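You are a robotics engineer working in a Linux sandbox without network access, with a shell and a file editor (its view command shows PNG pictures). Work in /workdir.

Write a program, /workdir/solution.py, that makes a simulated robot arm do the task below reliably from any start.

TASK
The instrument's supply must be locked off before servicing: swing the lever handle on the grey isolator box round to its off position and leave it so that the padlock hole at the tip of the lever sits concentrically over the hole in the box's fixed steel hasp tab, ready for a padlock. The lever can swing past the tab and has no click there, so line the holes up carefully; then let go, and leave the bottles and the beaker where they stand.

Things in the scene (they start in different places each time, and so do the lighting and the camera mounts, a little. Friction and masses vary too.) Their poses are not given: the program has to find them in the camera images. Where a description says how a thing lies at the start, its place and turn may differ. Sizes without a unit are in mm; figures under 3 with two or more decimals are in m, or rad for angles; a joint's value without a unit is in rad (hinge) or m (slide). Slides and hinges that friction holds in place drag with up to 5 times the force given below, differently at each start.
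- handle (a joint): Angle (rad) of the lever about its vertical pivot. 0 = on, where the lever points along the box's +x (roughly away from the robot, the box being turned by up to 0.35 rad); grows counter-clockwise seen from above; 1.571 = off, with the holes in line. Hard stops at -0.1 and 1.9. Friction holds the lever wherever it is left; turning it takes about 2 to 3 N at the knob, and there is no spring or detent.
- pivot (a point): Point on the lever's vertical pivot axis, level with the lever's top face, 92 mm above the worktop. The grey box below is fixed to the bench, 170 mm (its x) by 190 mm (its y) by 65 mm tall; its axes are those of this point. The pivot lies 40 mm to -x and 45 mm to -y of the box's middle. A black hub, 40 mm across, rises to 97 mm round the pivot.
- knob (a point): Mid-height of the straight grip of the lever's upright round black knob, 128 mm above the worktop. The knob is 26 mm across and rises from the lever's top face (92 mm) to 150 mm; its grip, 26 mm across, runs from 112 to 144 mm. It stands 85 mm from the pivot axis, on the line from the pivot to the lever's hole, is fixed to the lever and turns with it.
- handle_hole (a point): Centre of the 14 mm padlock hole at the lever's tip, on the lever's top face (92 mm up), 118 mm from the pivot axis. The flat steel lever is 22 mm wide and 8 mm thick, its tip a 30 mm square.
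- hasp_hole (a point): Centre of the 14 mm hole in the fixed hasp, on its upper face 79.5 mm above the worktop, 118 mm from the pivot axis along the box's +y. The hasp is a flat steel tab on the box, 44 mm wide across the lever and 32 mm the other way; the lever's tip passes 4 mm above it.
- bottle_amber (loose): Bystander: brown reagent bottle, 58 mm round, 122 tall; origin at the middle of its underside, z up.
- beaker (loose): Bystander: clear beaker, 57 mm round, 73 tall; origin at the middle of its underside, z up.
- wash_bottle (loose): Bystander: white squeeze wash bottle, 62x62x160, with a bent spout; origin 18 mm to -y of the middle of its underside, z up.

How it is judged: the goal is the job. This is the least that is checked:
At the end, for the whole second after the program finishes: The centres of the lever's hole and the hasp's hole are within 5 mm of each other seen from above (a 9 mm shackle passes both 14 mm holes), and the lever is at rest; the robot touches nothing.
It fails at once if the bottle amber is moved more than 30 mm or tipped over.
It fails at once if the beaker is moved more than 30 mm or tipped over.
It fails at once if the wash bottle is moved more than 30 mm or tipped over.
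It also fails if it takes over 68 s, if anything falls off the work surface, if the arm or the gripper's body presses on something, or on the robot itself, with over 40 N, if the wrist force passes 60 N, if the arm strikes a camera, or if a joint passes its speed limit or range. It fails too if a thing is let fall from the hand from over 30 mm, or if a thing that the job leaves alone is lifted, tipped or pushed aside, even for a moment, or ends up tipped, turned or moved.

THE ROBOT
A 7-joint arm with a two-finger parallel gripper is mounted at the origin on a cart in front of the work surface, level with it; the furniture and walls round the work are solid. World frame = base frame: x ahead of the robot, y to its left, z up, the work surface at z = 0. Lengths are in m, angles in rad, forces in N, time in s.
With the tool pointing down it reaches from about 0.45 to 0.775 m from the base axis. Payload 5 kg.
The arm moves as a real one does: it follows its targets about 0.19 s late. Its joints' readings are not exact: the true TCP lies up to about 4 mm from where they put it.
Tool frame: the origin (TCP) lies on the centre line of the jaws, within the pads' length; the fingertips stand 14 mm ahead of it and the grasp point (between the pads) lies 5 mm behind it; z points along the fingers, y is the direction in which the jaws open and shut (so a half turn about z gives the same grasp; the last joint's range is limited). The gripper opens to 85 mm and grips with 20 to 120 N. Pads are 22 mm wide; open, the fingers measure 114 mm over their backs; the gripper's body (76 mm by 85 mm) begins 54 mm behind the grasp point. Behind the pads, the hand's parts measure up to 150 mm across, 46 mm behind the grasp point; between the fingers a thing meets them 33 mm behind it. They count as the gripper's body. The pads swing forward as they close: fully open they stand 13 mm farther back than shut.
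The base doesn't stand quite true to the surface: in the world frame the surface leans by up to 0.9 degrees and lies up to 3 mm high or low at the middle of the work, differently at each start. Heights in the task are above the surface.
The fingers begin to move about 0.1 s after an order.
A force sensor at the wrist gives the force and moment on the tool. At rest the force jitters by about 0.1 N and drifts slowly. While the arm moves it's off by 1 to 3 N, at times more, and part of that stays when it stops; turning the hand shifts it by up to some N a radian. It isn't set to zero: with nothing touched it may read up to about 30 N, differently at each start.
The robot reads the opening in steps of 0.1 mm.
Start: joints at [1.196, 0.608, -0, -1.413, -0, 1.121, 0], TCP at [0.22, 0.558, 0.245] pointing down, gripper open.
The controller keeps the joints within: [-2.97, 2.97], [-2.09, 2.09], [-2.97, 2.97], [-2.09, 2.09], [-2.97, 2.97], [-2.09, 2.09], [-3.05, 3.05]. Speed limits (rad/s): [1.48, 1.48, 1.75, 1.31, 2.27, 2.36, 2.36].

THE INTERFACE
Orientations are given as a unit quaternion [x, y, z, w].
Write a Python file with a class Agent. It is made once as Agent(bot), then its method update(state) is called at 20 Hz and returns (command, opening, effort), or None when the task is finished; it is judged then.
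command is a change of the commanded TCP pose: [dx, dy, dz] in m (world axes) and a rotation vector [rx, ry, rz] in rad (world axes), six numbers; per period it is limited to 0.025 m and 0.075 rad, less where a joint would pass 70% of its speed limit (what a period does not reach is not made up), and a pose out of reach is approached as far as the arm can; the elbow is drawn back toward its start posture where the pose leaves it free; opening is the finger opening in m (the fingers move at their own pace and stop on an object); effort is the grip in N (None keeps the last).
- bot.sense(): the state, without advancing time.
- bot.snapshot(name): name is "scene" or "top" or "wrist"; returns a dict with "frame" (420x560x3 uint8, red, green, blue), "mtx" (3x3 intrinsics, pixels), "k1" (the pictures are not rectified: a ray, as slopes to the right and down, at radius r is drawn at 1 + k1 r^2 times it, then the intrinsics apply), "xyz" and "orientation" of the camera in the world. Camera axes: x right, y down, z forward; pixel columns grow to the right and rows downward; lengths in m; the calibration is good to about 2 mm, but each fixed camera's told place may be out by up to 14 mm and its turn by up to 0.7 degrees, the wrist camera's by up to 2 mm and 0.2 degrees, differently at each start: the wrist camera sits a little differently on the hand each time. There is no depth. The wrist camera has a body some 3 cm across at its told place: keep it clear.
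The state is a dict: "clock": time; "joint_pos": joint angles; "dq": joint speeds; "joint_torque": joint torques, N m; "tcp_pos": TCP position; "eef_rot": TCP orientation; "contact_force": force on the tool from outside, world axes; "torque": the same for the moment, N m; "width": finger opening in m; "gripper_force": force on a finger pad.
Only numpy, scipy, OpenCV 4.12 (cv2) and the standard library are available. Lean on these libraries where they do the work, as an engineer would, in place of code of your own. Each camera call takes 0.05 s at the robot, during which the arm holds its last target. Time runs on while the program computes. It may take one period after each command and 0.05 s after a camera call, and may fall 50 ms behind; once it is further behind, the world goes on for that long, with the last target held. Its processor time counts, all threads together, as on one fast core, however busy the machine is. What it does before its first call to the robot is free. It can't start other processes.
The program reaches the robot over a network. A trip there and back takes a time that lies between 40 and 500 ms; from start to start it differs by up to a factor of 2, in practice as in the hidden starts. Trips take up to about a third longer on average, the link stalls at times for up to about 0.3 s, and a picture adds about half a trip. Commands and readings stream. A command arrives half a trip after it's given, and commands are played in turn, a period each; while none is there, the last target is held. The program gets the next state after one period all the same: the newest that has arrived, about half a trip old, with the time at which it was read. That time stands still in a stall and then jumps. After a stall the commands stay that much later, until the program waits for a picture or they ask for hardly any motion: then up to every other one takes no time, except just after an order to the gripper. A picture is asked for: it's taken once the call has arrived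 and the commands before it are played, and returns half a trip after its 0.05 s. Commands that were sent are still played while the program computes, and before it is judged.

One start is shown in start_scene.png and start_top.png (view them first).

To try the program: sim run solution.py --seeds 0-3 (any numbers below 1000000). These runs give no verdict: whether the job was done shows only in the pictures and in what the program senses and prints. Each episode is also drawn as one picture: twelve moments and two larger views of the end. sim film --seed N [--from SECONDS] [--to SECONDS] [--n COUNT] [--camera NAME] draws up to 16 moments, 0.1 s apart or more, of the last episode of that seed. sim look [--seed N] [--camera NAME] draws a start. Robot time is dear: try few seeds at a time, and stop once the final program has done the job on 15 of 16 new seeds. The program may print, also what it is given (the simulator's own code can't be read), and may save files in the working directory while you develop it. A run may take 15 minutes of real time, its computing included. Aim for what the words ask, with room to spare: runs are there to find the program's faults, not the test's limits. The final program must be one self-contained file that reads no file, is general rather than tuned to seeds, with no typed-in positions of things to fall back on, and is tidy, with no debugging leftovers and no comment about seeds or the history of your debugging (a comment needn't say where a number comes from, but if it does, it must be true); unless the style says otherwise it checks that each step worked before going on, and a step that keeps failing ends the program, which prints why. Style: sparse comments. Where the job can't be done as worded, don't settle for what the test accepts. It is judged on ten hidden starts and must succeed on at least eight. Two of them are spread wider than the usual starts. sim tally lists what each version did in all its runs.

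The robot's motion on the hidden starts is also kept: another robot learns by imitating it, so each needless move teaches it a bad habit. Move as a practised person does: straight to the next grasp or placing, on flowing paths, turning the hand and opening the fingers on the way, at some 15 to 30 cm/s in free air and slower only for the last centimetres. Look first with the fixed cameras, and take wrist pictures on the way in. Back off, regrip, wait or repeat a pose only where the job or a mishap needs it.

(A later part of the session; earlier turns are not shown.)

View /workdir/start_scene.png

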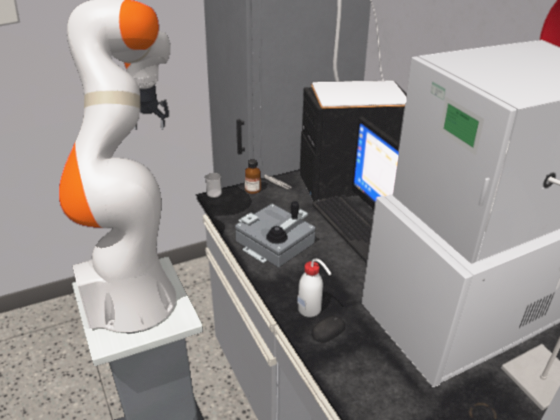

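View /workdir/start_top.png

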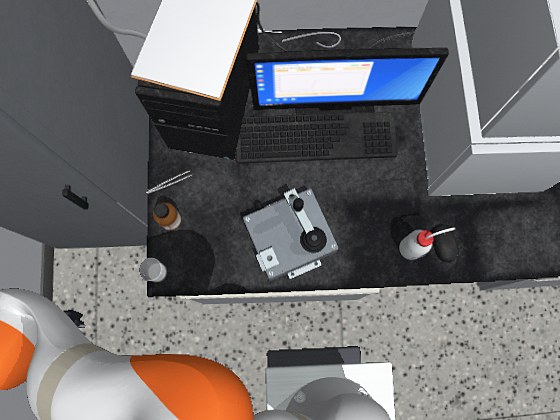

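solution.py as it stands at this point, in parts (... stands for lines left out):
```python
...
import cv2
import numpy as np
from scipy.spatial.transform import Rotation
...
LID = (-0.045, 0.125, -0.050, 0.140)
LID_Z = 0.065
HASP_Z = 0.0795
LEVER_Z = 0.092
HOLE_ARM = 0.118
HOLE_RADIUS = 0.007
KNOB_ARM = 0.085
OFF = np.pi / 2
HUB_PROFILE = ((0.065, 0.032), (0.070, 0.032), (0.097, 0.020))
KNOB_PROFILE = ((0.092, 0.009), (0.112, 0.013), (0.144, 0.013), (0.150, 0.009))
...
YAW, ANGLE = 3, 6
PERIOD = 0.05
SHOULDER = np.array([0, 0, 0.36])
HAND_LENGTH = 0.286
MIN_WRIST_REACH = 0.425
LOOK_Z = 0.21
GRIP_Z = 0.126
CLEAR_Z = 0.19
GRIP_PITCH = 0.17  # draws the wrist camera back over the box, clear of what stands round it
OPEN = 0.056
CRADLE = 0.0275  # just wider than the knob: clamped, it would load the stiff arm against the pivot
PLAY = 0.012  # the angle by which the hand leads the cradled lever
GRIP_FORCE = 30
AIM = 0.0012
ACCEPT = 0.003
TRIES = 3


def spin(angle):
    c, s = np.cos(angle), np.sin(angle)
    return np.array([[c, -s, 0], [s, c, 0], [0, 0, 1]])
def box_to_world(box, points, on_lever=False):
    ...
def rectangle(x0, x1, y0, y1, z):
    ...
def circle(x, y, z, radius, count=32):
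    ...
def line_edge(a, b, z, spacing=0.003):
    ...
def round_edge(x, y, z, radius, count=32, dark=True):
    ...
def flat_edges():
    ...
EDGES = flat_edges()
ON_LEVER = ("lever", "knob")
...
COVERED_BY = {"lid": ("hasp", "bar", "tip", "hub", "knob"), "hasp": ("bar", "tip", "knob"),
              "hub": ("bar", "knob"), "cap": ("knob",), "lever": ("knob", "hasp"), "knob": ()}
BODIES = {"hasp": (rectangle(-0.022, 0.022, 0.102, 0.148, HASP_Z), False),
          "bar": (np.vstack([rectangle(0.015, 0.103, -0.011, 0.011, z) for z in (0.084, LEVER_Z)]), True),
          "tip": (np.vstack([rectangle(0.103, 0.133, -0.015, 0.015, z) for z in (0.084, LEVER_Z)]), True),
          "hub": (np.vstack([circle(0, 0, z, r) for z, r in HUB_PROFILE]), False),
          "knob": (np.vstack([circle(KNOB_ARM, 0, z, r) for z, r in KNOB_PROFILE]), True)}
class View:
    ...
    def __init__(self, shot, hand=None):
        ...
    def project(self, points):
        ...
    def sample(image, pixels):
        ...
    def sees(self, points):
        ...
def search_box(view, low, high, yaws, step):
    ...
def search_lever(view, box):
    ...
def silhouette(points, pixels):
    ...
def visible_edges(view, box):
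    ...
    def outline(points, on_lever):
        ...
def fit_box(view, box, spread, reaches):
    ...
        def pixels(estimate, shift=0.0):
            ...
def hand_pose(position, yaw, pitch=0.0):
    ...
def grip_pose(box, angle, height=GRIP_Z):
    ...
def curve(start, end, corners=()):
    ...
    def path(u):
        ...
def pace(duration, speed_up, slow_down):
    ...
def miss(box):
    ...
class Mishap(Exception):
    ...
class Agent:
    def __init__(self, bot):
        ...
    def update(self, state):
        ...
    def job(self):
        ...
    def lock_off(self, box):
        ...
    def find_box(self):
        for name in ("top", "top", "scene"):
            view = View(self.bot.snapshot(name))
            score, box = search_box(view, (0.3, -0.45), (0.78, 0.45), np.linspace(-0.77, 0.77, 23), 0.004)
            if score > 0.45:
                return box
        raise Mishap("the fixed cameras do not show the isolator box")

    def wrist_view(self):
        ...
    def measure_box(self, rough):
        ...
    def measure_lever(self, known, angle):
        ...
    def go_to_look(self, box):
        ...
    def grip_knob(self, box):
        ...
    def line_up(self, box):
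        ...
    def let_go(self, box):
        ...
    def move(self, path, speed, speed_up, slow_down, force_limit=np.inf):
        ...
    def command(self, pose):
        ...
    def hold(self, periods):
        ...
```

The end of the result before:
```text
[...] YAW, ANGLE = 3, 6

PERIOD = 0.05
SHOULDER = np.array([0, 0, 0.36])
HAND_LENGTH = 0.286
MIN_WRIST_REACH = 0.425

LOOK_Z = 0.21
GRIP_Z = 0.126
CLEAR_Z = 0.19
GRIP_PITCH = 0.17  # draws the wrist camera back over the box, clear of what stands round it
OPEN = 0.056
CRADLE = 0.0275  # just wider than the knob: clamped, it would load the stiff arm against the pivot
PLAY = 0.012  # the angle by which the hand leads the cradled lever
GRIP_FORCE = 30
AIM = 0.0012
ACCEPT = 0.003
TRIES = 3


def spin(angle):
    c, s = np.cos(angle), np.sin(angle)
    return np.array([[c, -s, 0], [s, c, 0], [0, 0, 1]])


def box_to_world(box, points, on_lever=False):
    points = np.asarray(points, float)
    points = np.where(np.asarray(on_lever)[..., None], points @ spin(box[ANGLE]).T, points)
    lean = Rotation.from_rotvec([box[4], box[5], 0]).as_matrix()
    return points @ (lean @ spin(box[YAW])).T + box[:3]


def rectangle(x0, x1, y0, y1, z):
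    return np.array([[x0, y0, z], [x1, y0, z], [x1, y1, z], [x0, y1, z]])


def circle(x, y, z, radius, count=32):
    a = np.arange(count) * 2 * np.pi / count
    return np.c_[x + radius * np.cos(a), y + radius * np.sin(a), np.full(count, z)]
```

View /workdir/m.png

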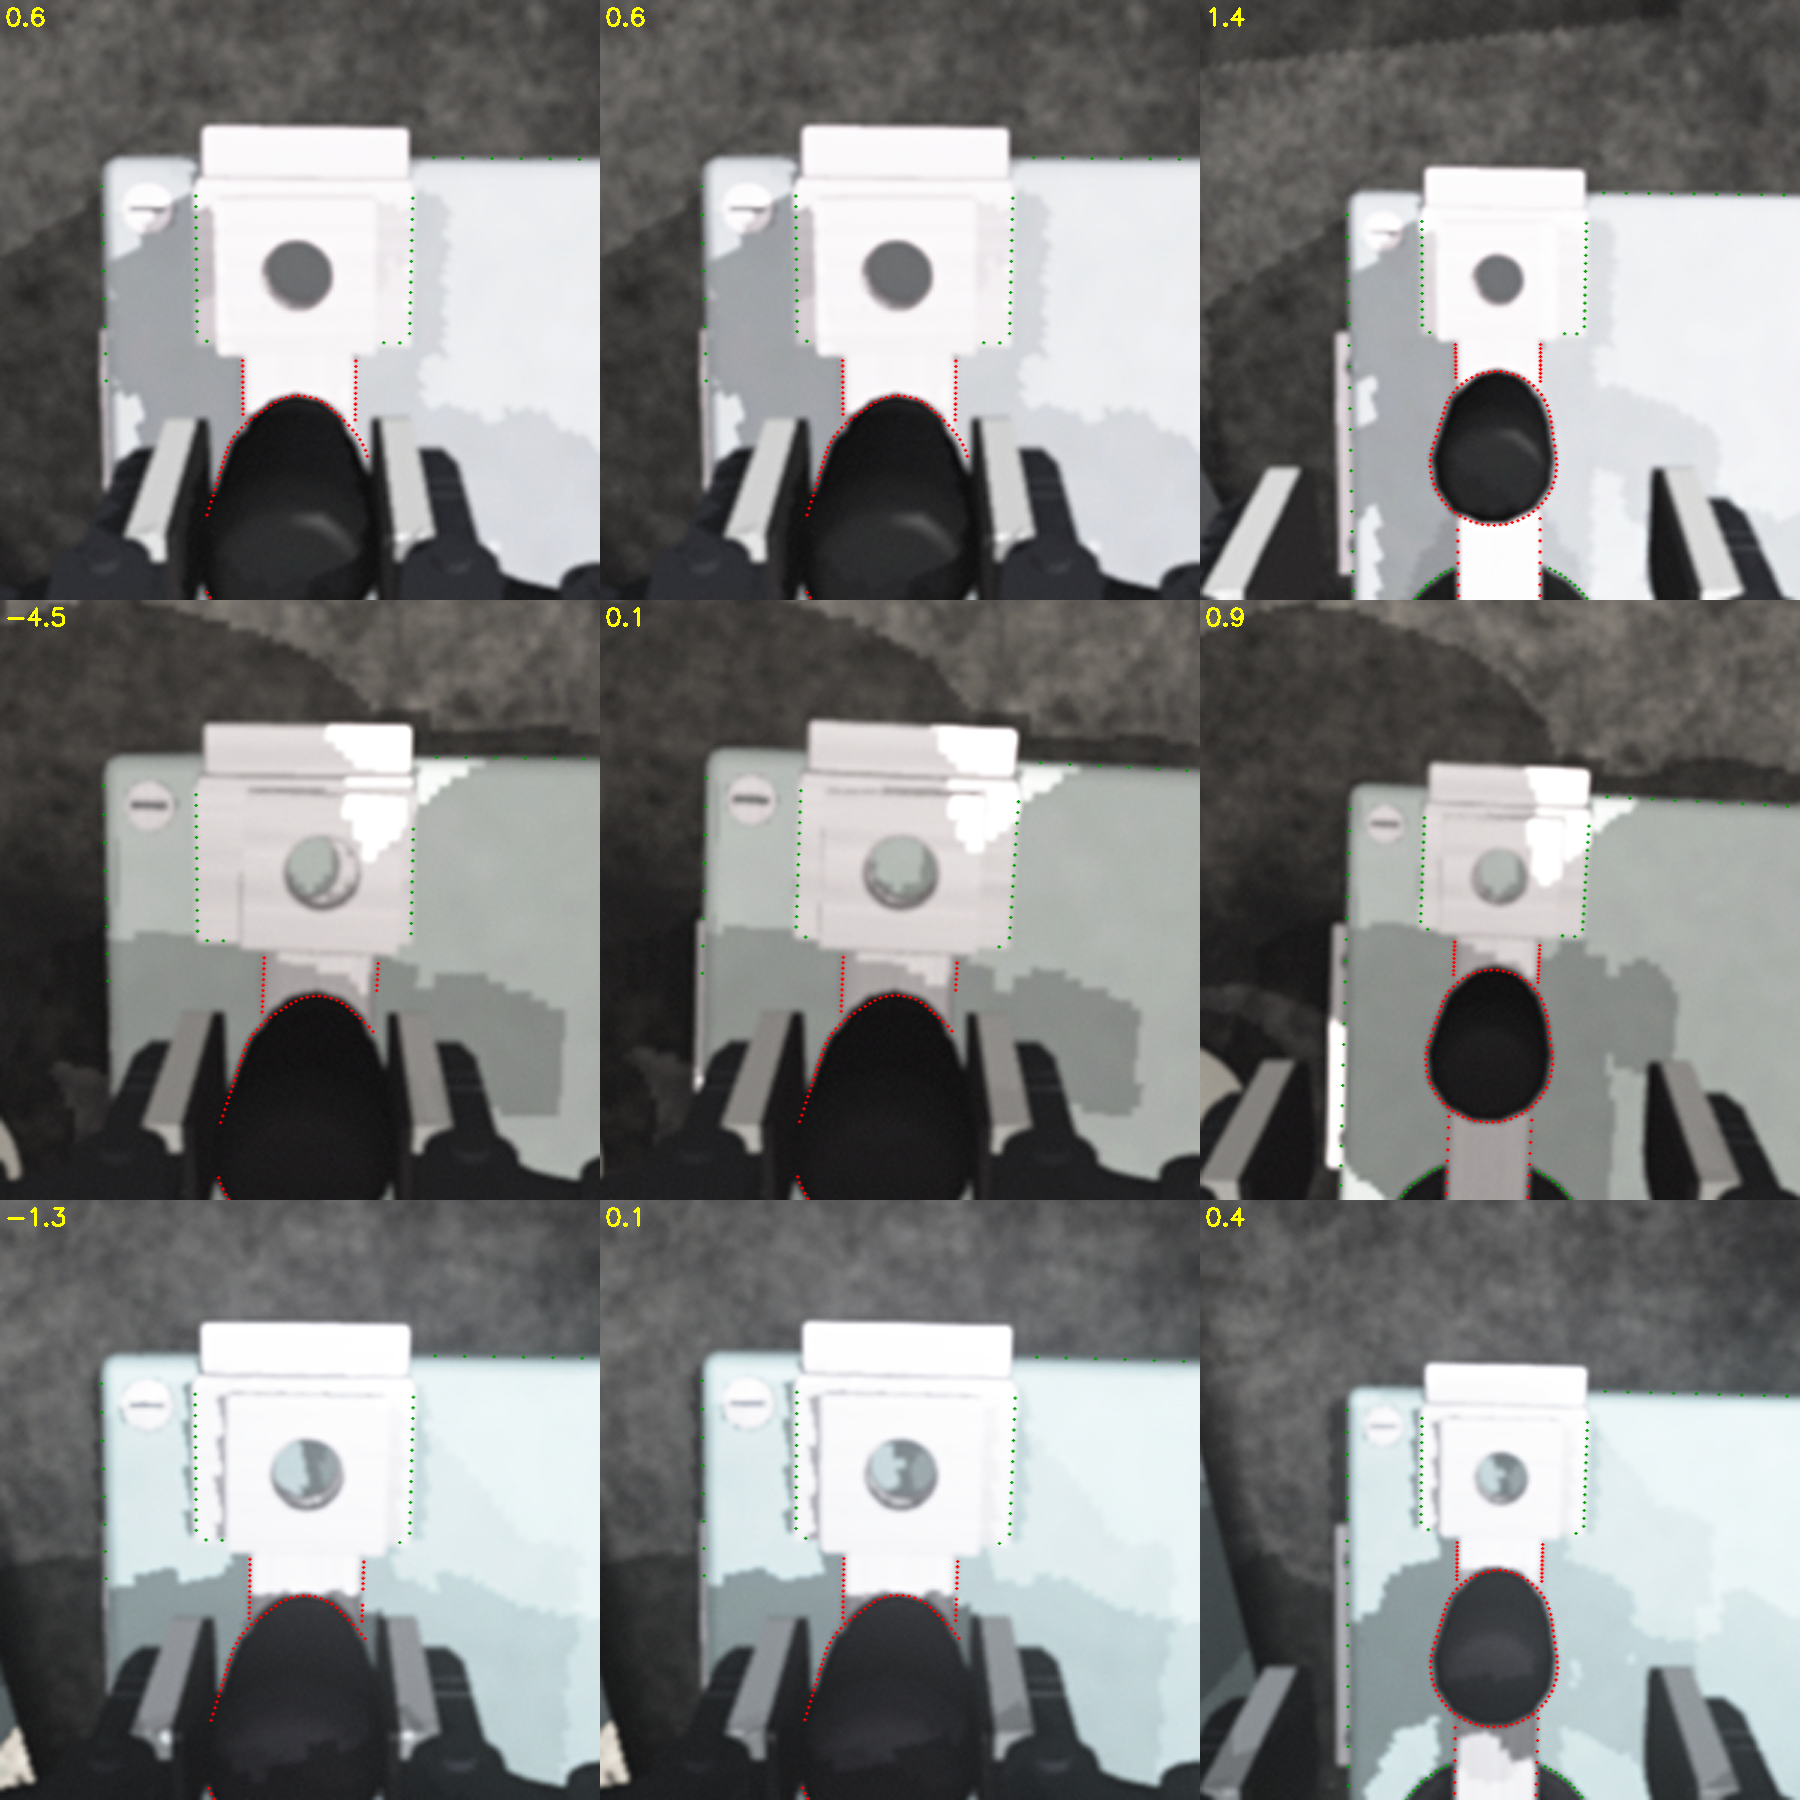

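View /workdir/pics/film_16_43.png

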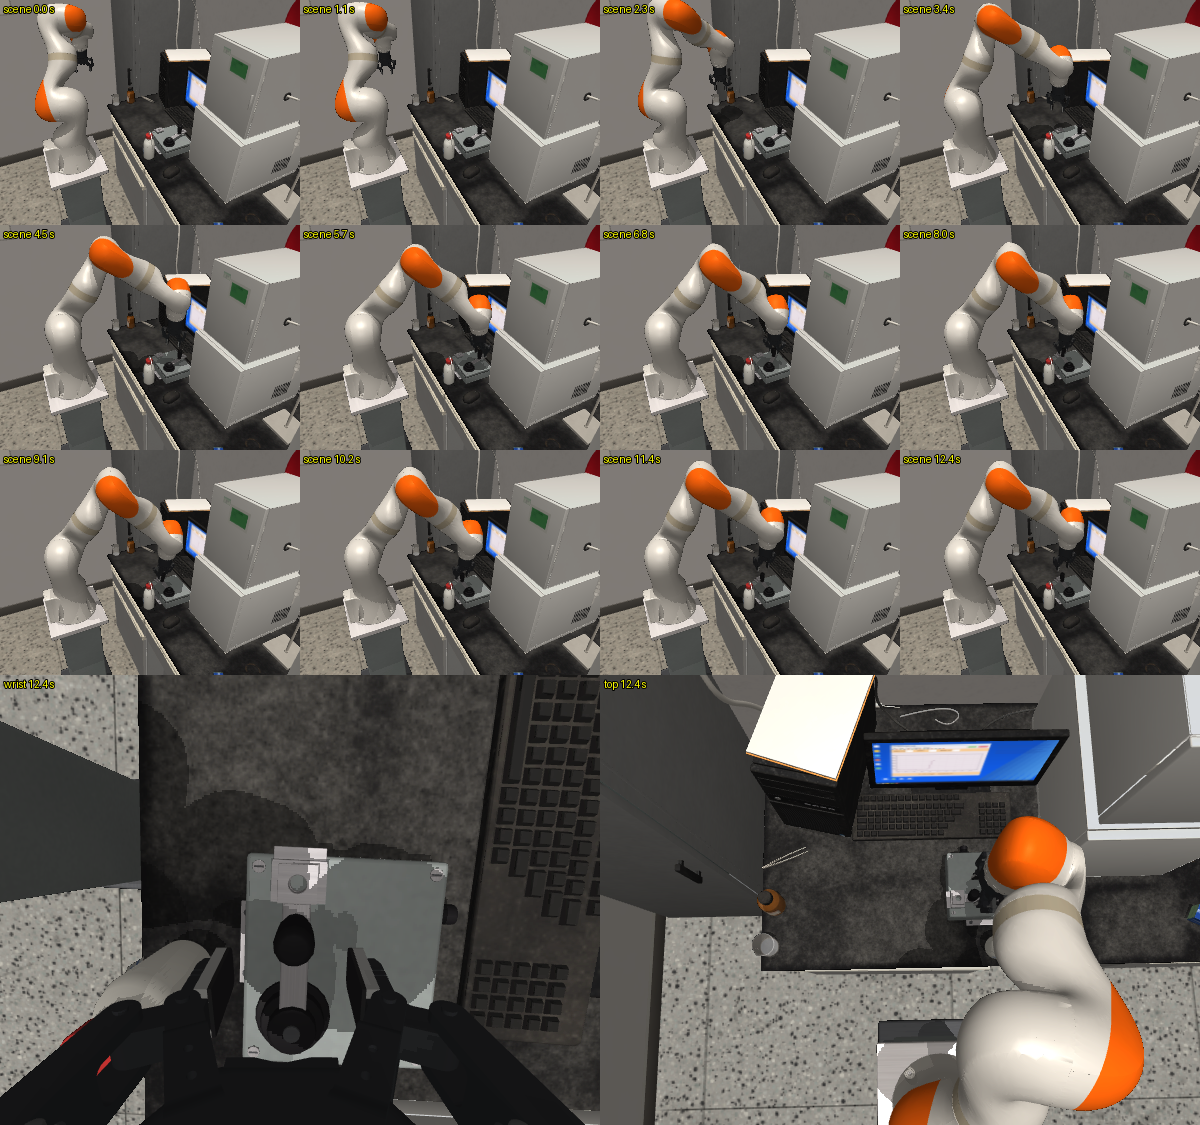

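```bash
cd /workdir; sed -i 's/if score > 0.45:/if score > 0.52:/; s/for name in ("top", "top", "scene"):/for name in ("top", "scene"):/; s/^AIM = 0.0012/AIM = 0.0012  # hole offset at which the hand lets go/; s/^ACCEPT = 0.003/ACCEPT = 0.003  # hole offset after letting go above which it grips again/' solution.py; sed -n '60,$p' solution.py; python3 -c "
from solution import *
p,r=hand_pose(np.array([.39,.04,.126]),1.9,.17);print(np.linalg.norm(p-r.apply([0,0,HAND_LENGTH])-SHOULDER))"; sim run solution.py --seeds 1000-1007
```

```text


# An edge sample is a row [point, direction]; seen from above, its left side is the brighter.
def line_edge(a, b, z, spacing=0.003):
    a, b = np.r_[a, z], np.r_[b, z]
    length = np.linalg.norm(b - a)
    count = max(2, round(length / spacing))
    return np.c_[np.linspace(a, b, count), np.tile((b - a) / length, (count, 1))]


def round_edge(x, y, z, radius, count=32, dark=True):
    points = circle(x, y, z, radius, count)
    along = np.cross([0, 0, 1], points - [x, y, z]) / radius
    return np.c_[points, -along if dark else along]


def flat_edges():
    x0, x1, y0, y1 = LID
    rim, gap = LID_Z - 0.002, 0.007
    lid = [line_edge((x0 + gap, y0), (x1 - gap, y0), rim, 0.006),
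           line_edge((x1, y0 + gap), (x1, y1 - gap), rim, 0.006),
           line_edge((x1 - gap, y1), (0.028, y1), rim, 0.006),
           line_edge((x0, y1 - gap), (x0, y0 + gap), rim, 0.006)]
    cap = [round_edge(0, 0, 0.100, 0.007, 12, dark=False)]
    hasp = [line_edge((-0.020, 0.102), (0.020, 0.102), HASP_Z),
            line_edge((0.022, 0.104), (0.022, 0.132), HASP_Z, 0.002),
            line_edge((-0.022, 0.132), (-0.022, 0.104), HASP_Z, 0.002),
            round_edge(0, HOLE_ARM, HASP_Z, HOLE_RADIUS, 20)]
    lever = [line_edge((0.023, -0.011), (0.085, -0.011), LEVER_Z),
             line_edge((0.085, 0.011), (0.023, 0.011), LEVER_Z),
             line_edge((0.087, -0.011), (0.101, -0.011), LEVER_Z, 0.001),
             line_edge((0.101, 0.011), (0.087, 0.011), LEVER_Z, 0.001),
             line_edge((0.105, -0.015), (0.131, -0.015), LEVER_Z),
             line_edge((0.133, -0.013), (0.133, 0.013), LEVER_Z),
             line_edge((0.131, 0.015), (0.105, 0.015), LEVER_Z),
             round_edge(HOLE_ARM, 0, LEVER_Z, HOLE_RADIUS, 20)]
    return {"lid": np.vstack(lid), "cap": np.vstack(cap), "hasp": np.vstack(hasp),
            "lever": np.vstack(lever)}


EDGES = flat_edges()
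ON_LEVER = ("lever", "knob")
# Steel on steel shows no edge, so the hasp counts as hiding the lever as well.
COVERED_BY = {"lid": ("hasp", "bar", "tip", "hub", "knob"), "hasp": ("bar", "tip", "knob"),
              "hub": ("bar", "knob"), "cap": ("knob",), "lever": ("knob", "hasp"), "knob": ()}
BODIES = {"hasp": (rectangle(-0.022, 0.022, 0.102, 0.148, HASP_Z), False),
          "bar": (np.vstack([rectangle(0.015, 0.103, -0.011, 0.011, z) for z in (0.084, LEVER_Z)]), True),
          "tip": (np.vstack([rectangle(0.103, 0.133, -0.015, 0.015, z) for z in (0.084, LEVER_Z)]), True),
          "hub": (np.vstack([circle(0, 0, z, r) for z, r in HUB_PROFILE]), False),
          "knob": (np.vstack([circle(KNOB_ARM, 0, z, r) for z, r in KNOB_PROFILE]), True)}


class View:
    """A picture and its camera; `hand` is the hand's (position, rotation, opening) for the wrist."""

    def __init__(self, shot, hand=None):
        self.grey = shot["frame"].astype(np.float32).mean(axis=2)
        self.log = np.log(self.grey + 20)
        self.mtx = np.asarray(shot["mtx"])
        self.k1 = shot["k1"]
        self.xyz = np.asarray(shot["xyz"])
        self.axes = Rotation.from_quat(shot["orientation"]).as_matrix()
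        self.hand = hand

    def project(self, points):
        local = (points - self.xyz) @ self.axes
        ray = local[..., :2] / np.maximum(local[..., 2:], 1e-3)
        ray = ray * (1 + self.k1 * (ray ** 2).sum(-1, keepdims=True))
        return ray * np.diag(self.mtx)[:2] + self.mtx[:2, 2]

    @staticmethod
    def sample(image, pixels):
        return cv2.remap(image, pixels.astype(np.float32), None, cv2.INTER_LINEAR,
                         borderMode=cv2.BORDER_REPLICATE)

    def sees(self, points):
        pixels = self.project(points)
        seen = np.all((pixels > 6) & (pixels < np.array(self.grey.shape[::-1]) - 7), axis=-1)
        if self.hand is not None:
            position, rotation, opening = self.hand
            eye = rotation.apply(self.xyz - position, inverse=True)
            ray = rotation.apply(points - self.xyz, inverse=True)
            for x in (0.013, -0.013):
                hit = eye + ray * ((x - eye[0]) / np.minimum(ray[:, :1], -1e-6))
                finger = (hit[:, 2] < 0.018) & (np.abs(hit[:, 1]) > opening / 2 - 0.001)
                seen &= ~finger & (hit[:, 2] > -0.04)
        return seen


def search_box(view, low, high, yaws, step):
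    """Correlate the lid's pattern with a plan view; returns (score, box estimate)."""
    half = round(0.145 / step)
    middle = np.array([(LID[0] + LID[1]) / 2, (LID[2] + LID[3]) / 2, 0])
    x, y = np.meshgrid(*(np.arange(a - half * step, b + half * step, step) for a, b in zip(low, high)))
    plan = view.sample(view.log, view.project(np.dstack([x, y, np.full_like(x, LID_Z)])))
    best = (-1, None)
    for yaw in yaws:
        pattern = np.zeros((2 * half + 1,) * 2, np.uint8)
        for shape, grey in ((rectangle(*LID, 0), 200), (circle(0, 0, 0, HUB_PROFILE[0][1]), 0),
                            (BODIES["hasp"][0], 240)):
            corners = ((shape - middle) @ spin(yaw).T)[:, :2] / step + half
            cv2.fillPoly(pattern, [np.round(corners * 16).astype(np.int32)], grey, cv2.LINE_AA, 4)
        match = cv2.matchTemplate(plan, pattern.astype(np.float32), cv2.TM_CCOEFF_NORMED)
        _, score, _, at = cv2.minMaxLoc(match)
        if score > best[0]:
            pivot = np.r_[np.add(low, np.multiply(at, step)), 0] - spin(yaw) @ middle
            best = (score, np.r_[pivot, yaw, 0, 0, 0])
    return best


def search_lever(view, box):
    """The lever angle that best shows a bright bar and a black knob."""
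    bar = [[x, y, LEVER_Z] for x in np.linspace(0.024, 0.054, 8) for y in (-0.007, 0, 0.007)]
    knob = np.vstack([circle(KNOB_ARM, 0, z, 0.009, 8) for z in (0.115, 0.13, 0.144)])
    angles = np.arange(-0.2, 2.0, 0.015)
    points = box_to_world(box, np.array([np.vstack([bar, knob]) @ spin(a).T for a in angles]))
    shade = view.sample(view.log, view.project(points))
    seen = view.sees(points.reshape(-1, 3)).reshape(shade.shape)
    shade = np.where(seen, shade, np.median(shade[:, :len(bar)]))
    return angles[np.argmax(shade[:, :len(bar)].mean(1) - shade[:, len(bar):].mean(1))]


def silhouette(points, pixels):
    """Edge samples, about two pixels apart, round a dark convex body."""
    ring = cv2.convexHull(pixels, clockwise=False, returnPoints=False).ravel()
    ring = np.r_[ring, ring[0]]
    run = np.r_[0, np.cumsum(np.linalg.norm(np.diff(pixels[ring], axis=0), axis=1))]
    stations = np.linspace(0, run[-1], int(np.clip(run[-1] / 2, 8, 120)), endpoint=False)
    loop = np.column_stack([np.interp(stations, run, axis) for axis in points[ring].T])
    along = np.roll(loop, -1, axis=0) - np.roll(loop, 1, axis=0)
    return np.c_[loop, along / np.linalg.norm(along, axis=1, keepdims=True)]


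def visible_edges(view, box):
    """The model's edge samples that should show, and the part each belongs to."""
    def outline(points, on_lever):
        return view.project(box_to_world(box, points, on_lever)).astype(np.float32)

    hulls = {name: cv2.convexHull(outline(*body)) for name, body in BODIES.items()}
    samples, parts = [], []
    for name in COVERED_BY:
        edge = EDGES[name] if name in EDGES else silhouette(BODIES[name][0], outline(*BODIES[name]))
        points = box_to_world(box, edge[:, :3], name in ON_LEVER)
        seen = view.sees(points)
        pixels = view.project(points).tolist()
        for cover in COVERED_BY[name]:
            seen &= [cv2.pointPolygonTest(hulls[cover], p, True) < -2 for p in pixels]
        samples.append(edge[seen])
        parts += [name] * int(seen.sum())
    return np.vstack(samples), np.array(parts)


def fit_box(view, box, spread, reaches):
    """Pull the model's edges onto the picture's. `box` is also the prior, with the given spread.

    Returns the estimate and, for each part, the share of its visible edge that was matched.
    """
    prior, box = box, box.copy()
    for reach in reaches:
        edge, parts = visible_edges(view, box)
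        on_lever = np.isin(parts, ON_LEVER)

        def pixels(estimate, shift=0.0):
            return view.project(box_to_world(estimate, edge[:, :3] + shift * edge[:, 3:], on_lever))

        at = pixels(box)
        along = pixels(box, 1e-3) - at
        normal = np.c_[along[:, 1], -along[:, 0]] / np.linalg.norm(along, axis=1, keepdims=True)
        offsets = np.arange(-reach - 1.5, reach + 1.6, 0.25)
        profile = view.sample(view.grey, at[:, None] + offsets[:, None] * normal[:, None])
        profile = cv2.GaussianBlur(profile, (9, 1), 2)
        rise, offsets = profile[:, 8:] - profile[:, :-8], offsets[4:-4]
        peak = (rise[:, 1:-1] >= rise[:, :-2]) & (rise[:, 1:-1] > rise[:, 2:])
        rise, offsets = rise[:, 1:-1] * peak, offsets[1:-1]
        pick = np.argmax(np.sqrt(np.maximum(rise, 0)) * np.exp(-(offsets / reach) ** 2), axis=1)
        found = offsets[pick]
        trust = np.clip((rise[np.arange(len(pick)), pick] - 3) / 15, 0, 1)

        slope = np.stack([((pixels(box + d) - at) * normal).sum(1) for d in np.eye(7) * 1e-5], 1) / 1e-5
        # Chamfers and glare swell or shrink a part's outline; each part gets a free term for that.
        slope = np.c_[slope, parts[:, None] == np.array(list(COVERED_BY))]
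        stiffness = np.r_[spread ** -2.0, np.ones(len(COVERED_BY))]
        pull = stiffness * np.r_[prior - box, np.zeros(len(COVERED_BY))]
        change = np.zeros(len(stiffness))
        for scale in (reach, reach / 2, reach / 3, reach / 4):
            weight = trust / (1 + ((found - slope @ change) / scale) ** 2)
            change = np.linalg.solve((slope.T * weight) @ slope + np.diag(stiffness),
                                     slope.T @ (weight * found) + pull)
        box += change[:7]
    matched = (trust > 0) & (np.abs(found - slope @ change) < 1.5)
    return box, {name: matched[parts == name].sum() / max(10, (parts == name).sum()) for name in COVERED_BY}


def hand_pose(position, yaw, pitch=0.0):
    """Fingers down with the camera toward `yaw`, leaning a little where the elbow would fold fully."""
    rotation = Rotation.from_euler("ZYX", [yaw, -pitch, np.pi])
    wrist = position - rotation.apply([0, 0, HAND_LENGTH]) - SHOULDER
    short = max(0.0, MIN_WRIST_REACH - np.linalg.norm(wrist))
    axis = np.cross([0, 0, 1], wrist) / np.linalg.norm(wrist[:2])
    return position, Rotation.from_rotvec(axis * short / HAND_LENGTH) * rotation


def grip_pose(box, angle, height=GRIP_Z):
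    position = box_to_world(box, spin(angle) @ [KNOB_ARM, 0, height])
    return hand_pose(position, box[YAW] + angle, GRIP_PITCH)


def curve(start, end, corners=()):
    """A Bezier path between two poses, as a function of progress from 0 to 1."""
    turn = (end[1] * start[1].inv()).as_rotvec()

    def path(u):
        points = np.array([start[0], *corners, end[0]])
        while len(points) > 1:
            points = (1 - u) * points[:-1] + u * points[1:]
        turned = 1 - (1 - u) ** (len(corners) or 1)
        return points[0], Rotation.from_rotvec(turn * turned) * start[1]

    return path


def pace(duration, speed_up, slow_down):
    """Progress at each period of a move that eases in, cruises and eases out."""
    t = (np.arange(int(np.ceil((duration + (speed_up + slow_down) / 2) / PERIOD))) + 0.5) * PERIOD
    ease = np.clip([t / speed_up, (t[-1] + PERIOD / 2 - t) / slow_down], 0, 1)
    speed = np.prod(np.sin(ease * np.pi / 2) ** 2, axis=0)
    return np.cumsum(speed) / speed.sum()


def miss(box):
    """How far the lever's hole lies past the hasp's, along its swing."""
    return (box[ANGLE] - OFF) * HOLE_ARM


class Mishap(Exception):
    pass


class Agent:
    def __init__(self, bot):
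        self.bot = bot
        self.state = None
        self.target = None
        self.free_force = None
        self.opening = OPEN
        self.steps = self.job()

    def update(self, state):
        self.state = state
        return next(self.steps, None)

    def job(self):
        self.target = np.array(self.state["tcp_pos"]), Rotation.from_quat(self.state["eef_rot"])
        self.free_force = np.array(self.state["contact_force"])
        try:
            yield from self.lock_off(self.find_box())
        except Mishap as mishap:
            print(f"Giving up: {mishap}.")

    def lock_off(self, box):
        yield from self.go_to_look(box)
        box = yield from self.measure_box(box)
        for _ in range(TRIES):
            try:
                yield from self.grip_knob(box)
                box = yield from self.line_up(box)
            except Mishap as mishap:
                print(f"Backing off: {mishap}.")
                yield from self.let_go(box)
                yield from self.go_to_look(box)
                box = yield from self.measure_box(box)
                continue
            yield from self.let_go(box)
            box = yield from self.measure_lever(box, box[ANGLE])
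            if abs(miss(box)) < ACCEPT:
                print(f"Lever is off; the holes are {abs(miss(box)) * 1000:.1f} mm apart.")
                return
        raise Mishap(f"the holes were not lined up in {TRIES} tries")

    def find_box(self):
        for name in ("top", "scene"):
            view = View(self.bot.snapshot(name))
            score, box = search_box(view, (0.3, -0.45), (0.78, 0.45), np.linspace(-0.77, 0.77, 23), 0.004)
            if score > 0.52:
                return box
        raise Mishap("the fixed cameras do not show the isolator box")

    def wrist_view(self):
        return View(self.bot.snapshot("wrist"), (*self.target, self.opening))

    def measure_box(self, rough):
        middle = box_to_world(rough, rectangle(*LID, 0).mean(axis=0))[:2]
        spread = np.array([0.02, 0.02, 0.005, 0.1, 0.01, 0.01, 0.1])
        for _ in range(TRIES):
            yield from self.hold(2)
            view = self.wrist_view()
            _, box = search_box(view, middle - 0.05, middle + 0.05,
                                rough[YAW] + np.linspace(-0.12, 0.12, 7), 0.0025)
            box[ANGLE] = search_lever(view, box)
            box, matched = fit_box(view, box, spread, (10, 8, 6, 4, 3, 2))
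            if min(matched["lid"], matched["hub"], matched["knob"]) > 0.6:
                return box
        raise Mishap("the wrist camera cannot make out the box and its lever")

    def measure_lever(self, known, angle):
        spread = np.array([0.003, 0.003, 0.002, 0.01, 0.005, 0.005, 0.05])
        for _ in range(TRIES):
            yield from self.hold(2)
            seen, matched = fit_box(self.wrist_view(), np.r_[known[:ANGLE], angle], spread, (12, 8, 5, 3, 2))
            if min(matched["knob"], max(matched["lid"], matched["hasp"])) > 0.6:
                return np.r_[known[:ANGLE], seen[ANGLE]]
        raise Mishap("the wrist camera cannot make out the lever and the hasp")

    def go_to_look(self, box):
        """To a spot just short of the knob, from where hub, lever and hasp all show."""
        start = self.target[0]
        end = box_to_world(box, [0.035, 0.03, LOOK_Z])
        corner = (start + end) / 2
        corner[:2] *= max(1.0, 0.47 / np.linalg.norm(corner[:2]))
        yield from self.move(curve(self.target, hand_pose(end, box[YAW] + 0.7), [corner]), 0.28, 0.5, 0.6)

    def grip_knob(self, box):
        end = grip_pose(box, box[ANGLE])
        above = np.r_[end[0][:2], self.target[0][2]]
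        yield from self.move(curve(self.target, end, [above, (above + end[0]) / 2]), 0.16, 0.3, 0.6, 20)
        self.opening = CRADLE
        yield from self.hold(6)

    def line_up(self, box):
        angle, lead = box[ANGLE], 0.0
        for _ in range(5):
            play = -np.sign(miss(box)) * PLAY
            turn = OFF - box[ANGLE] + play - lead
            yield from self.move(lambda u: grip_pose(box, angle + turn * u), 0.09, 0.3,
                                 np.clip(abs(turn), 0.2, 0.6), 35)
            angle, lead = angle + turn, play
            yield from self.hold(4)  # the arm lags: let the lever come to rest
            box = yield from self.measure_lever(box, OFF)
            if abs(miss(box)) < AIM:
                break
        return box

    def let_go(self, box):
        self.opening = OPEN
        yield from self.hold(5)
        position, rotation = self.target
        clear = np.r_[position[:2], max(position[2], box[2] + CLEAR_Z)]
        yield from self.move(curve(self.target, (clear, rotation)), 0.18, 0.3, 0.3)

    def move(self, path, speed, speed_up, slow_down, force_limit=np.inf):
        grid = np.linspace(0, 1, 21)
        poses = [path(u) for u in grid]
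        times = np.cumsum([0] + [max(np.linalg.norm(b[0] - a[0]) / speed,
                                     (b[1] * a[1].inv()).magnitude() / 1.1, 1e-6)
                                 for a, b in zip(poses, poses[1:])])
        for progress in pace(times[-1], speed_up, slow_down):
            if np.linalg.norm(self.state["contact_force"] - self.free_force) > force_limit:
                raise Mishap("the hand met too much force")
            yield self.command(path(np.interp(progress * times[-1], times, grid)))

    def command(self, pose):
        step = np.r_[pose[0] - self.target[0], (pose[1] * self.target[1].inv()).as_rotvec()]
        self.target = pose
        return step, self.opening, GRIP_FORCE

    def hold(self, periods):
        for _ in range(periods):
            yield self.command(self.target)
0.42446191839504177
seed 1000: ran (12.66 s)
  peaks (forces smoothed over 0.04 s; joint_speed as a share of its limit): {'wrist_N': 10.07, 'joint_speed': 0.38}
  printed:
    Lever is off; the holes are 0.7 mm apart.
seed 1001: ran (14.12 s)
  peaks (forces smoothed over 0.04 s; joint_speed as a share of its limit): {'wrist_N': 16.39, 'joint_speed': 0.39}
  printed:
    Lever is off; the holes are 0.9 mm apart.
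seed 1002: ran (13.92 s)
  peaks (forces smoothed over 0.04 s; joint_speed as a share of its limit): {'wrist_N': 14.57, 'joint_speed': 0.38}
  printed:
    Lever is off; the holes are 0.6 mm apart.
seed 1003: ran (12.33 s)
  peaks (forces smoothed over 0.04 s; joint_speed as a share of its limit): {'wrist_N': 12.42, 'joint_speed': 0.36}
  printed:
    Lever is off; the holes are 0.7 mm apart.
seed 1004: ran (13.1 s)
  peaks (forces smoothed over 0.04 s; joint_speed as a share of its limit): {'wrist_N': 12.71, 'joint_speed': 0.37}
  printed:
    Lever is off; the holes are 1.4 mm apart.
seed 1005: ran (11.98 s)
  peaks (forces smoothed over 0.04 s; joint_speed as a share of its limit): {'wrist_N': 12.27, 'joint_speed': 0.36}
  printed:
    Lever is off; the holes are 0.5 mm apart.
seed 1006: ran (12.77 s)
  peaks (forces smoothed over 0.04 s; joint_speed as a share of its limit): {'wrist_N': 5.27, 'joint_speed': 0.36}
  printed:
    Lever is off; the holes are 0.4 mm apart.
seed 1007: ran (13.07 s)
  peaks (forces smoothed over 0.04 s; joint_speed as a share of its limit): {'wrist_N': 8.7, 'joint_speed': 0.37}
  printed:
    Lever is off; the holes are 0.8 mm apart.
seed 1000 drawn, picture: /workdir/pics/film_24_1000.png
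seed 1001 drawn, picture: /workdir/pics/film_24_1001.png
seed 1002 drawn, picture: /workdir/pics/film_24_1002.png
seed 1003 drawn, picture: /workdir/pics/film_24_1003.png
seed 1004 drawn, picture: /workdir/pics/film_24_1004.png
seed 1005 drawn, picture: /workdir/pics/film_24_1005.png
seed 1006 drawn, picture: /workdir/pics/film_24_1006.png
seed 1007 drawn, picture: /workdir/pics/film_24_1007.png
8 run
```

```bash
cd /workdir; sim run solution.py --seeds 1008-1015 | grep -v drawn; python3 -c "
import cv2,glob,numpy as np
F=[glob.glob(f'pics/film_*_{s}.png')[0] for s in range(1000,1016)];I=[cv2.imread(f) for f in F]
W=[cv2.resize(i[820:970,225:375],None,fx=3,fy=3,interpolation=cv2.INTER_CUBIC) for i in I]
cv2.imwrite('m.png',np.vstack([np.hstack(W[k:k+4]) for k in range(0,16,4)]))
W=[i[780:1040,700:1140] for i in I]
cv2.imwrite('m2.png',np.vstack([np.hstack(W[k:k+4]) for k in range(0,16,4)]))"; sim tally
```

View /workdir/m.png

View /workdir/m2.png

```text
seed 1008: ran (12.37 s)
  peaks (forces smoothed over 0.04 s; joint_speed as a share of its limit): {'wrist_N': 12.82, 'joint_speed': 0.36}
  printed:
    Lever is off; the holes are 0.7 mm apart.
seed 1009: ran (11.19 s)
  peaks (forces smoothed over 0.04 s; joint_speed as a share of its limit): {'wrist_N': 8.23, 'joint_speed': 0.37}
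  printed:
    Lever is off; the holes are 0.8 mm apart.
seed 1010: ran (11.89 s)
  peaks (forces smoothed over 0.04 s; joint_speed as a share of its limit): {'wrist_N': 5.72, 'joint_speed': 0.36}
  printed:
    Lever is off; the holes are 1.1 mm apart.
seed 1011: ran (13.73 s)
  peaks (forces smoothed over 0.04 s; joint_speed as a share of its limit): {'wrist_N': 6.28, 'joint_speed': 0.38}
  printed:
    Lever is off; the holes are 0.5 mm apart.
seed 1012: ran (10.05 s)
  peaks (forces smoothed over 0.04 s; joint_speed as a share of its limit): {'wrist_N': 4.46, 'joint_speed': 0.37}
  printed:
    Lever is off; the holes are 1.3 mm apart.
seed 1013: ran (10.82 s)
  peaks (forces smoothed over 0.04 s; joint_speed as a share of its limit): {'wrist_N': 6.12, 'joint_speed': 0.38}
  printed:
    Lever is off; the holes are 0.2 mm apart.
seed 1014: ran (11.29 s)
  peaks (forces smoothed over 0.04 s; joint_speed as a share of its limit): {'wrist_N': 15.22, 'joint_speed': 0.37}
  printed:
    Lever is off; the holes are 1.1 mm apart.
seed 1015: ran (12.66 s)
  peaks (forces smoothed over 0.04 s; joint_speed as a share of its limit): {'wrist_N': 8.98, 'joint_speed': 0.37}
  printed:
    Lever is off; the holes are 0.7 mm apart.
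8 run
version 1, probe.py: 2 runs, on seeds 1-2; peak wrist force 0 N, highest fall 0 mm, largest shift of a thing to be left alone 0 mm
version 2, probe.py: 2 runs, on seeds 11-12; peak wrist force 1 N, highest fall 0 mm, largest shift of a thing to be left alone 0 mm
version 3, dev.py: 2 runs, on seeds 11-12; peak wrist force 42 N, highest fall 0 mm, largest shift of a thing to be left alone 0 mm
version 4, dev.py: 4 runs, on seeds 11-14; peak wrist force 12 N, highest fall 0 mm, largest shift of a thing to be left alone 0 mm
version 5, dev.py: 6 runs, on seeds 12,14-15,25,42-43; peak wrist force 10 N, highest fall 0 mm, largest shift of a thing to be left alone 0 mm
version 6, solution.py as it stands: 16 runs, on seeds 1000-1015; peak wrist force 16 N, highest fall 0 mm, largest shift of a thing to be left alone 0 mm
```

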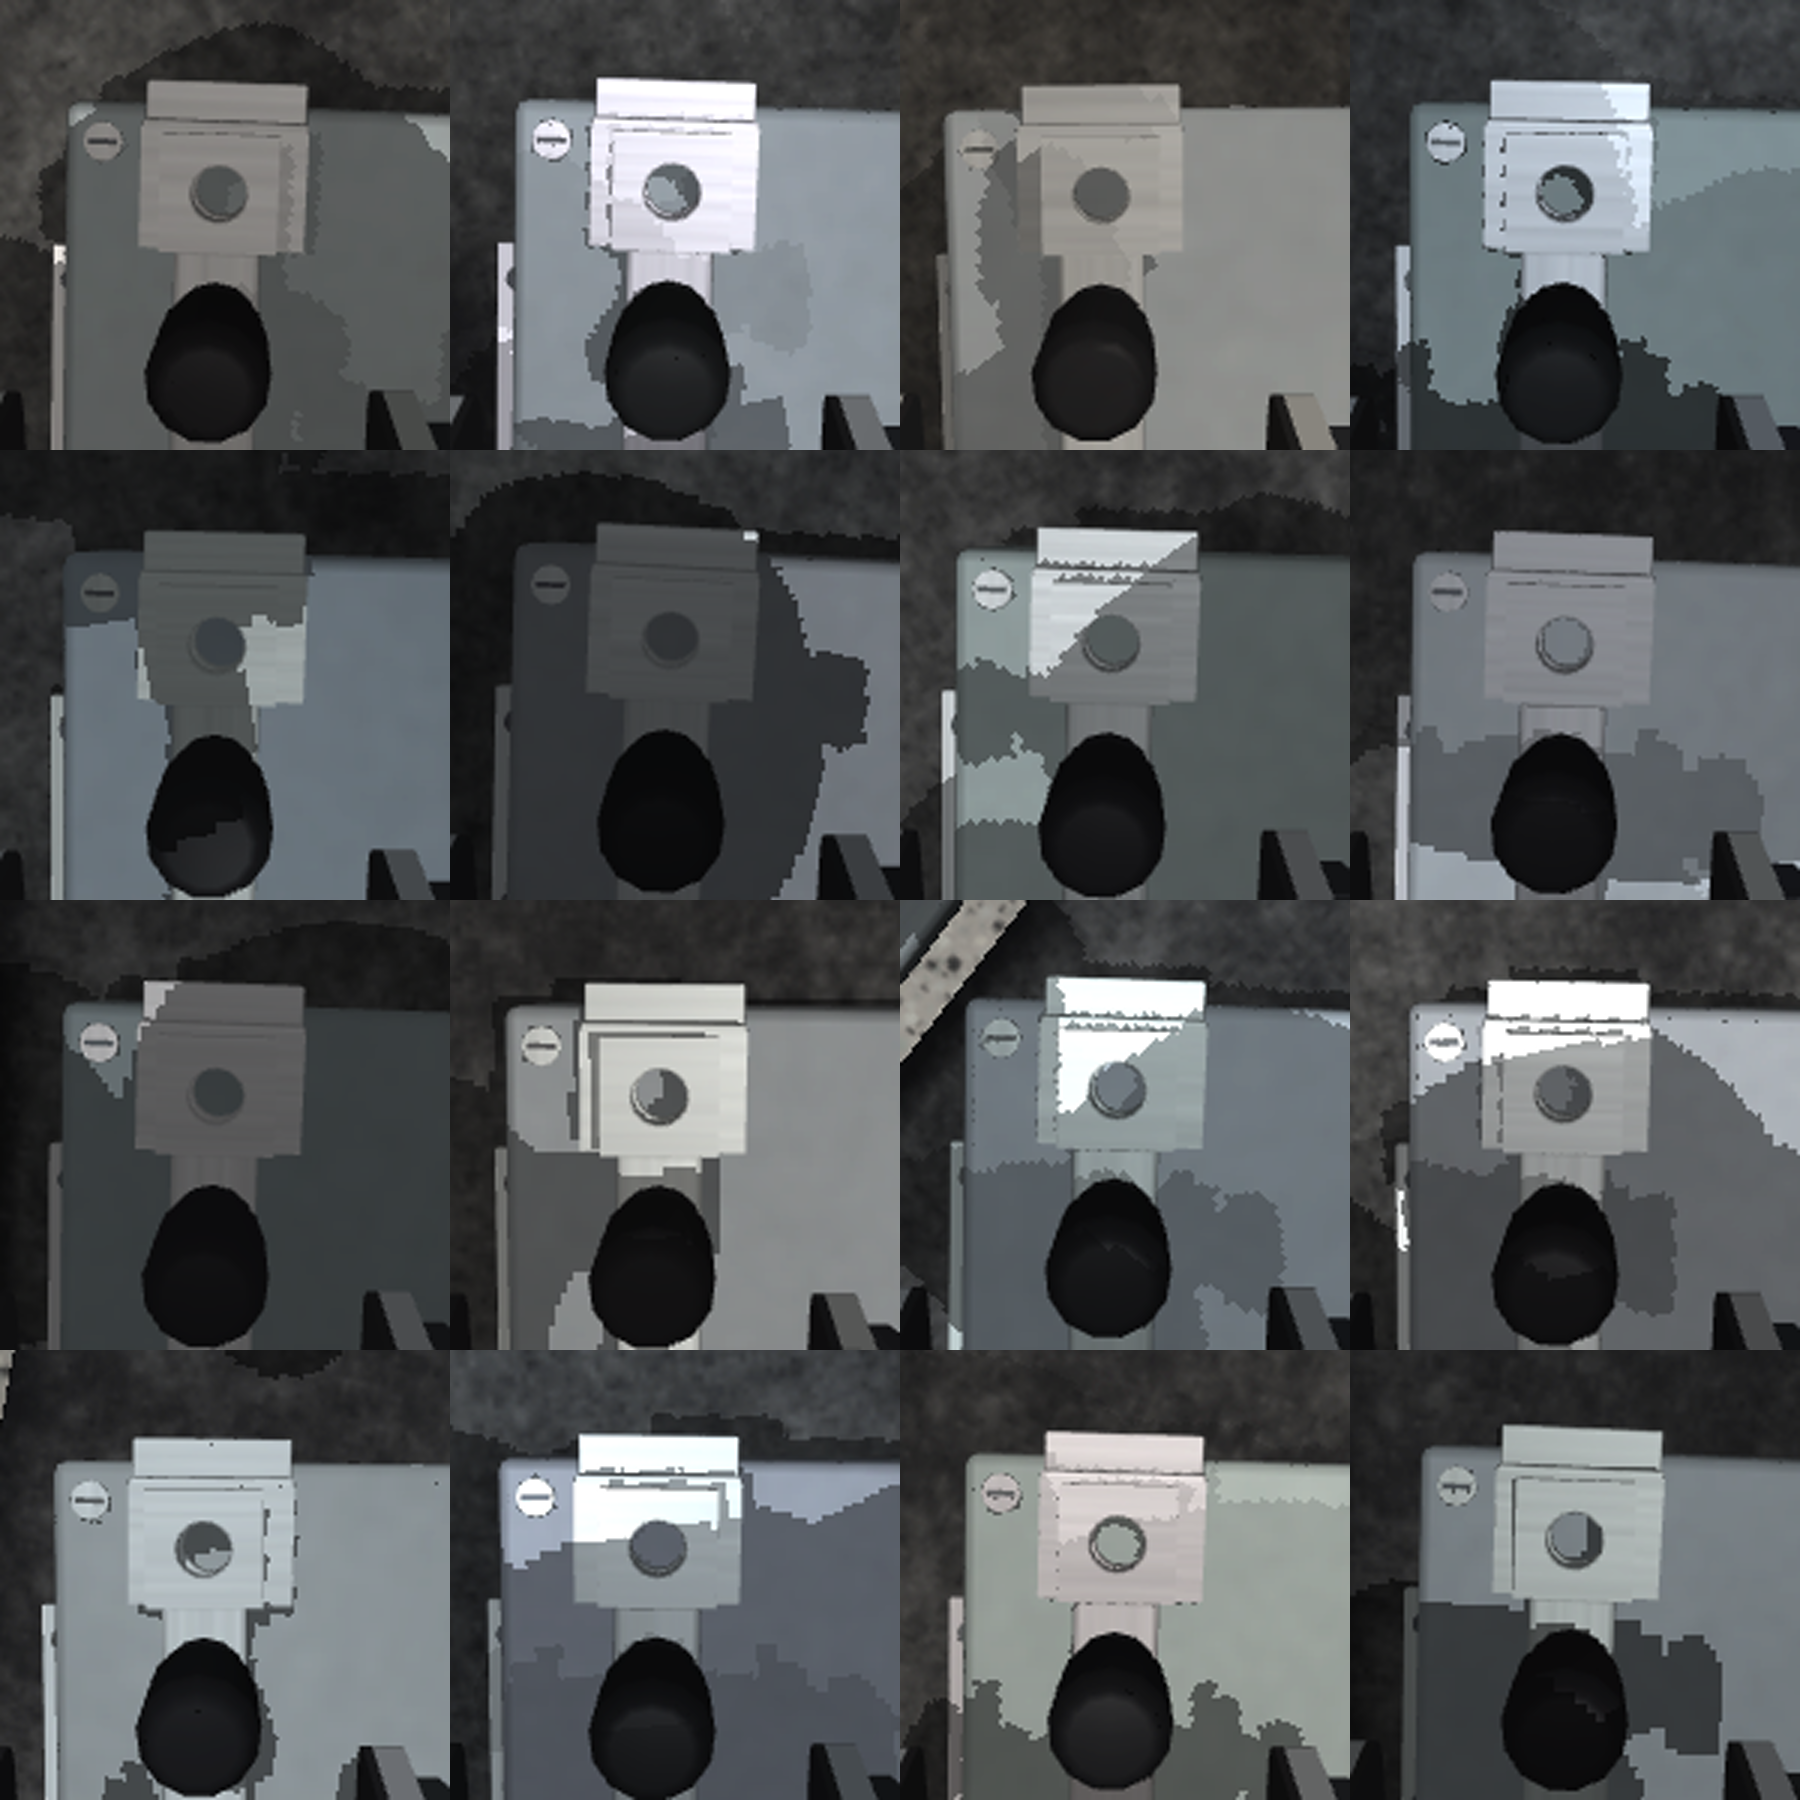

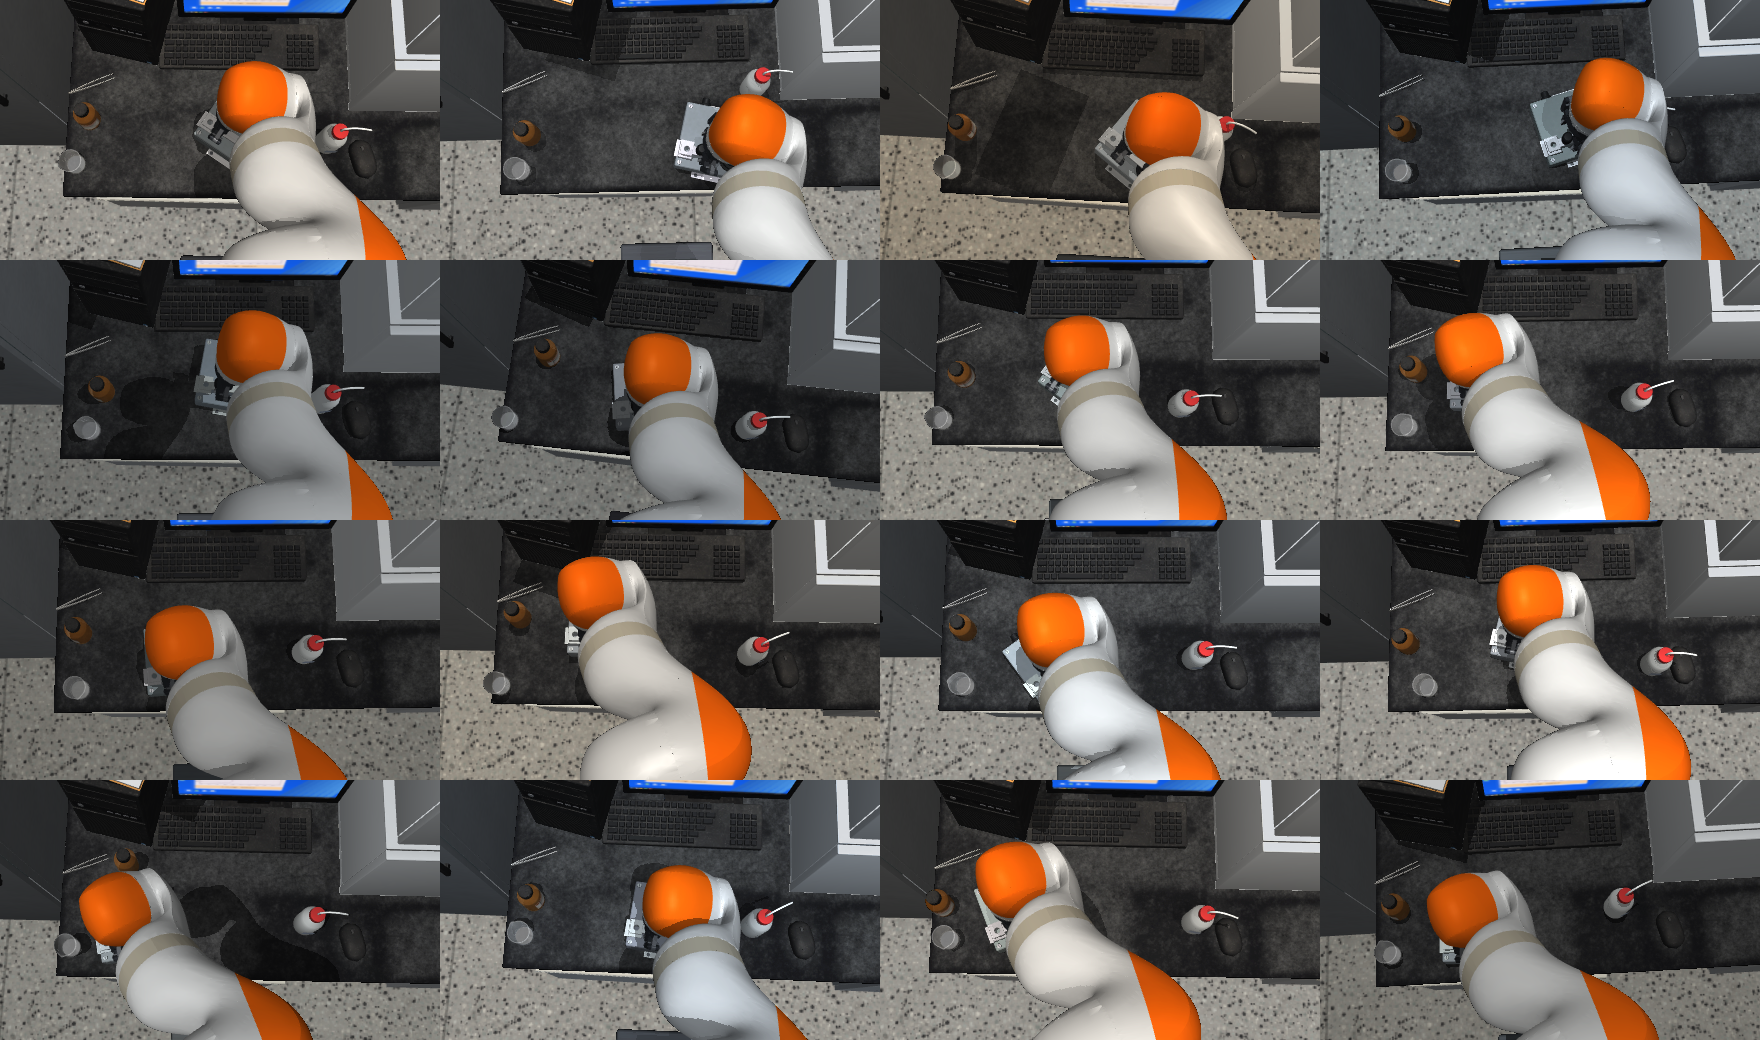

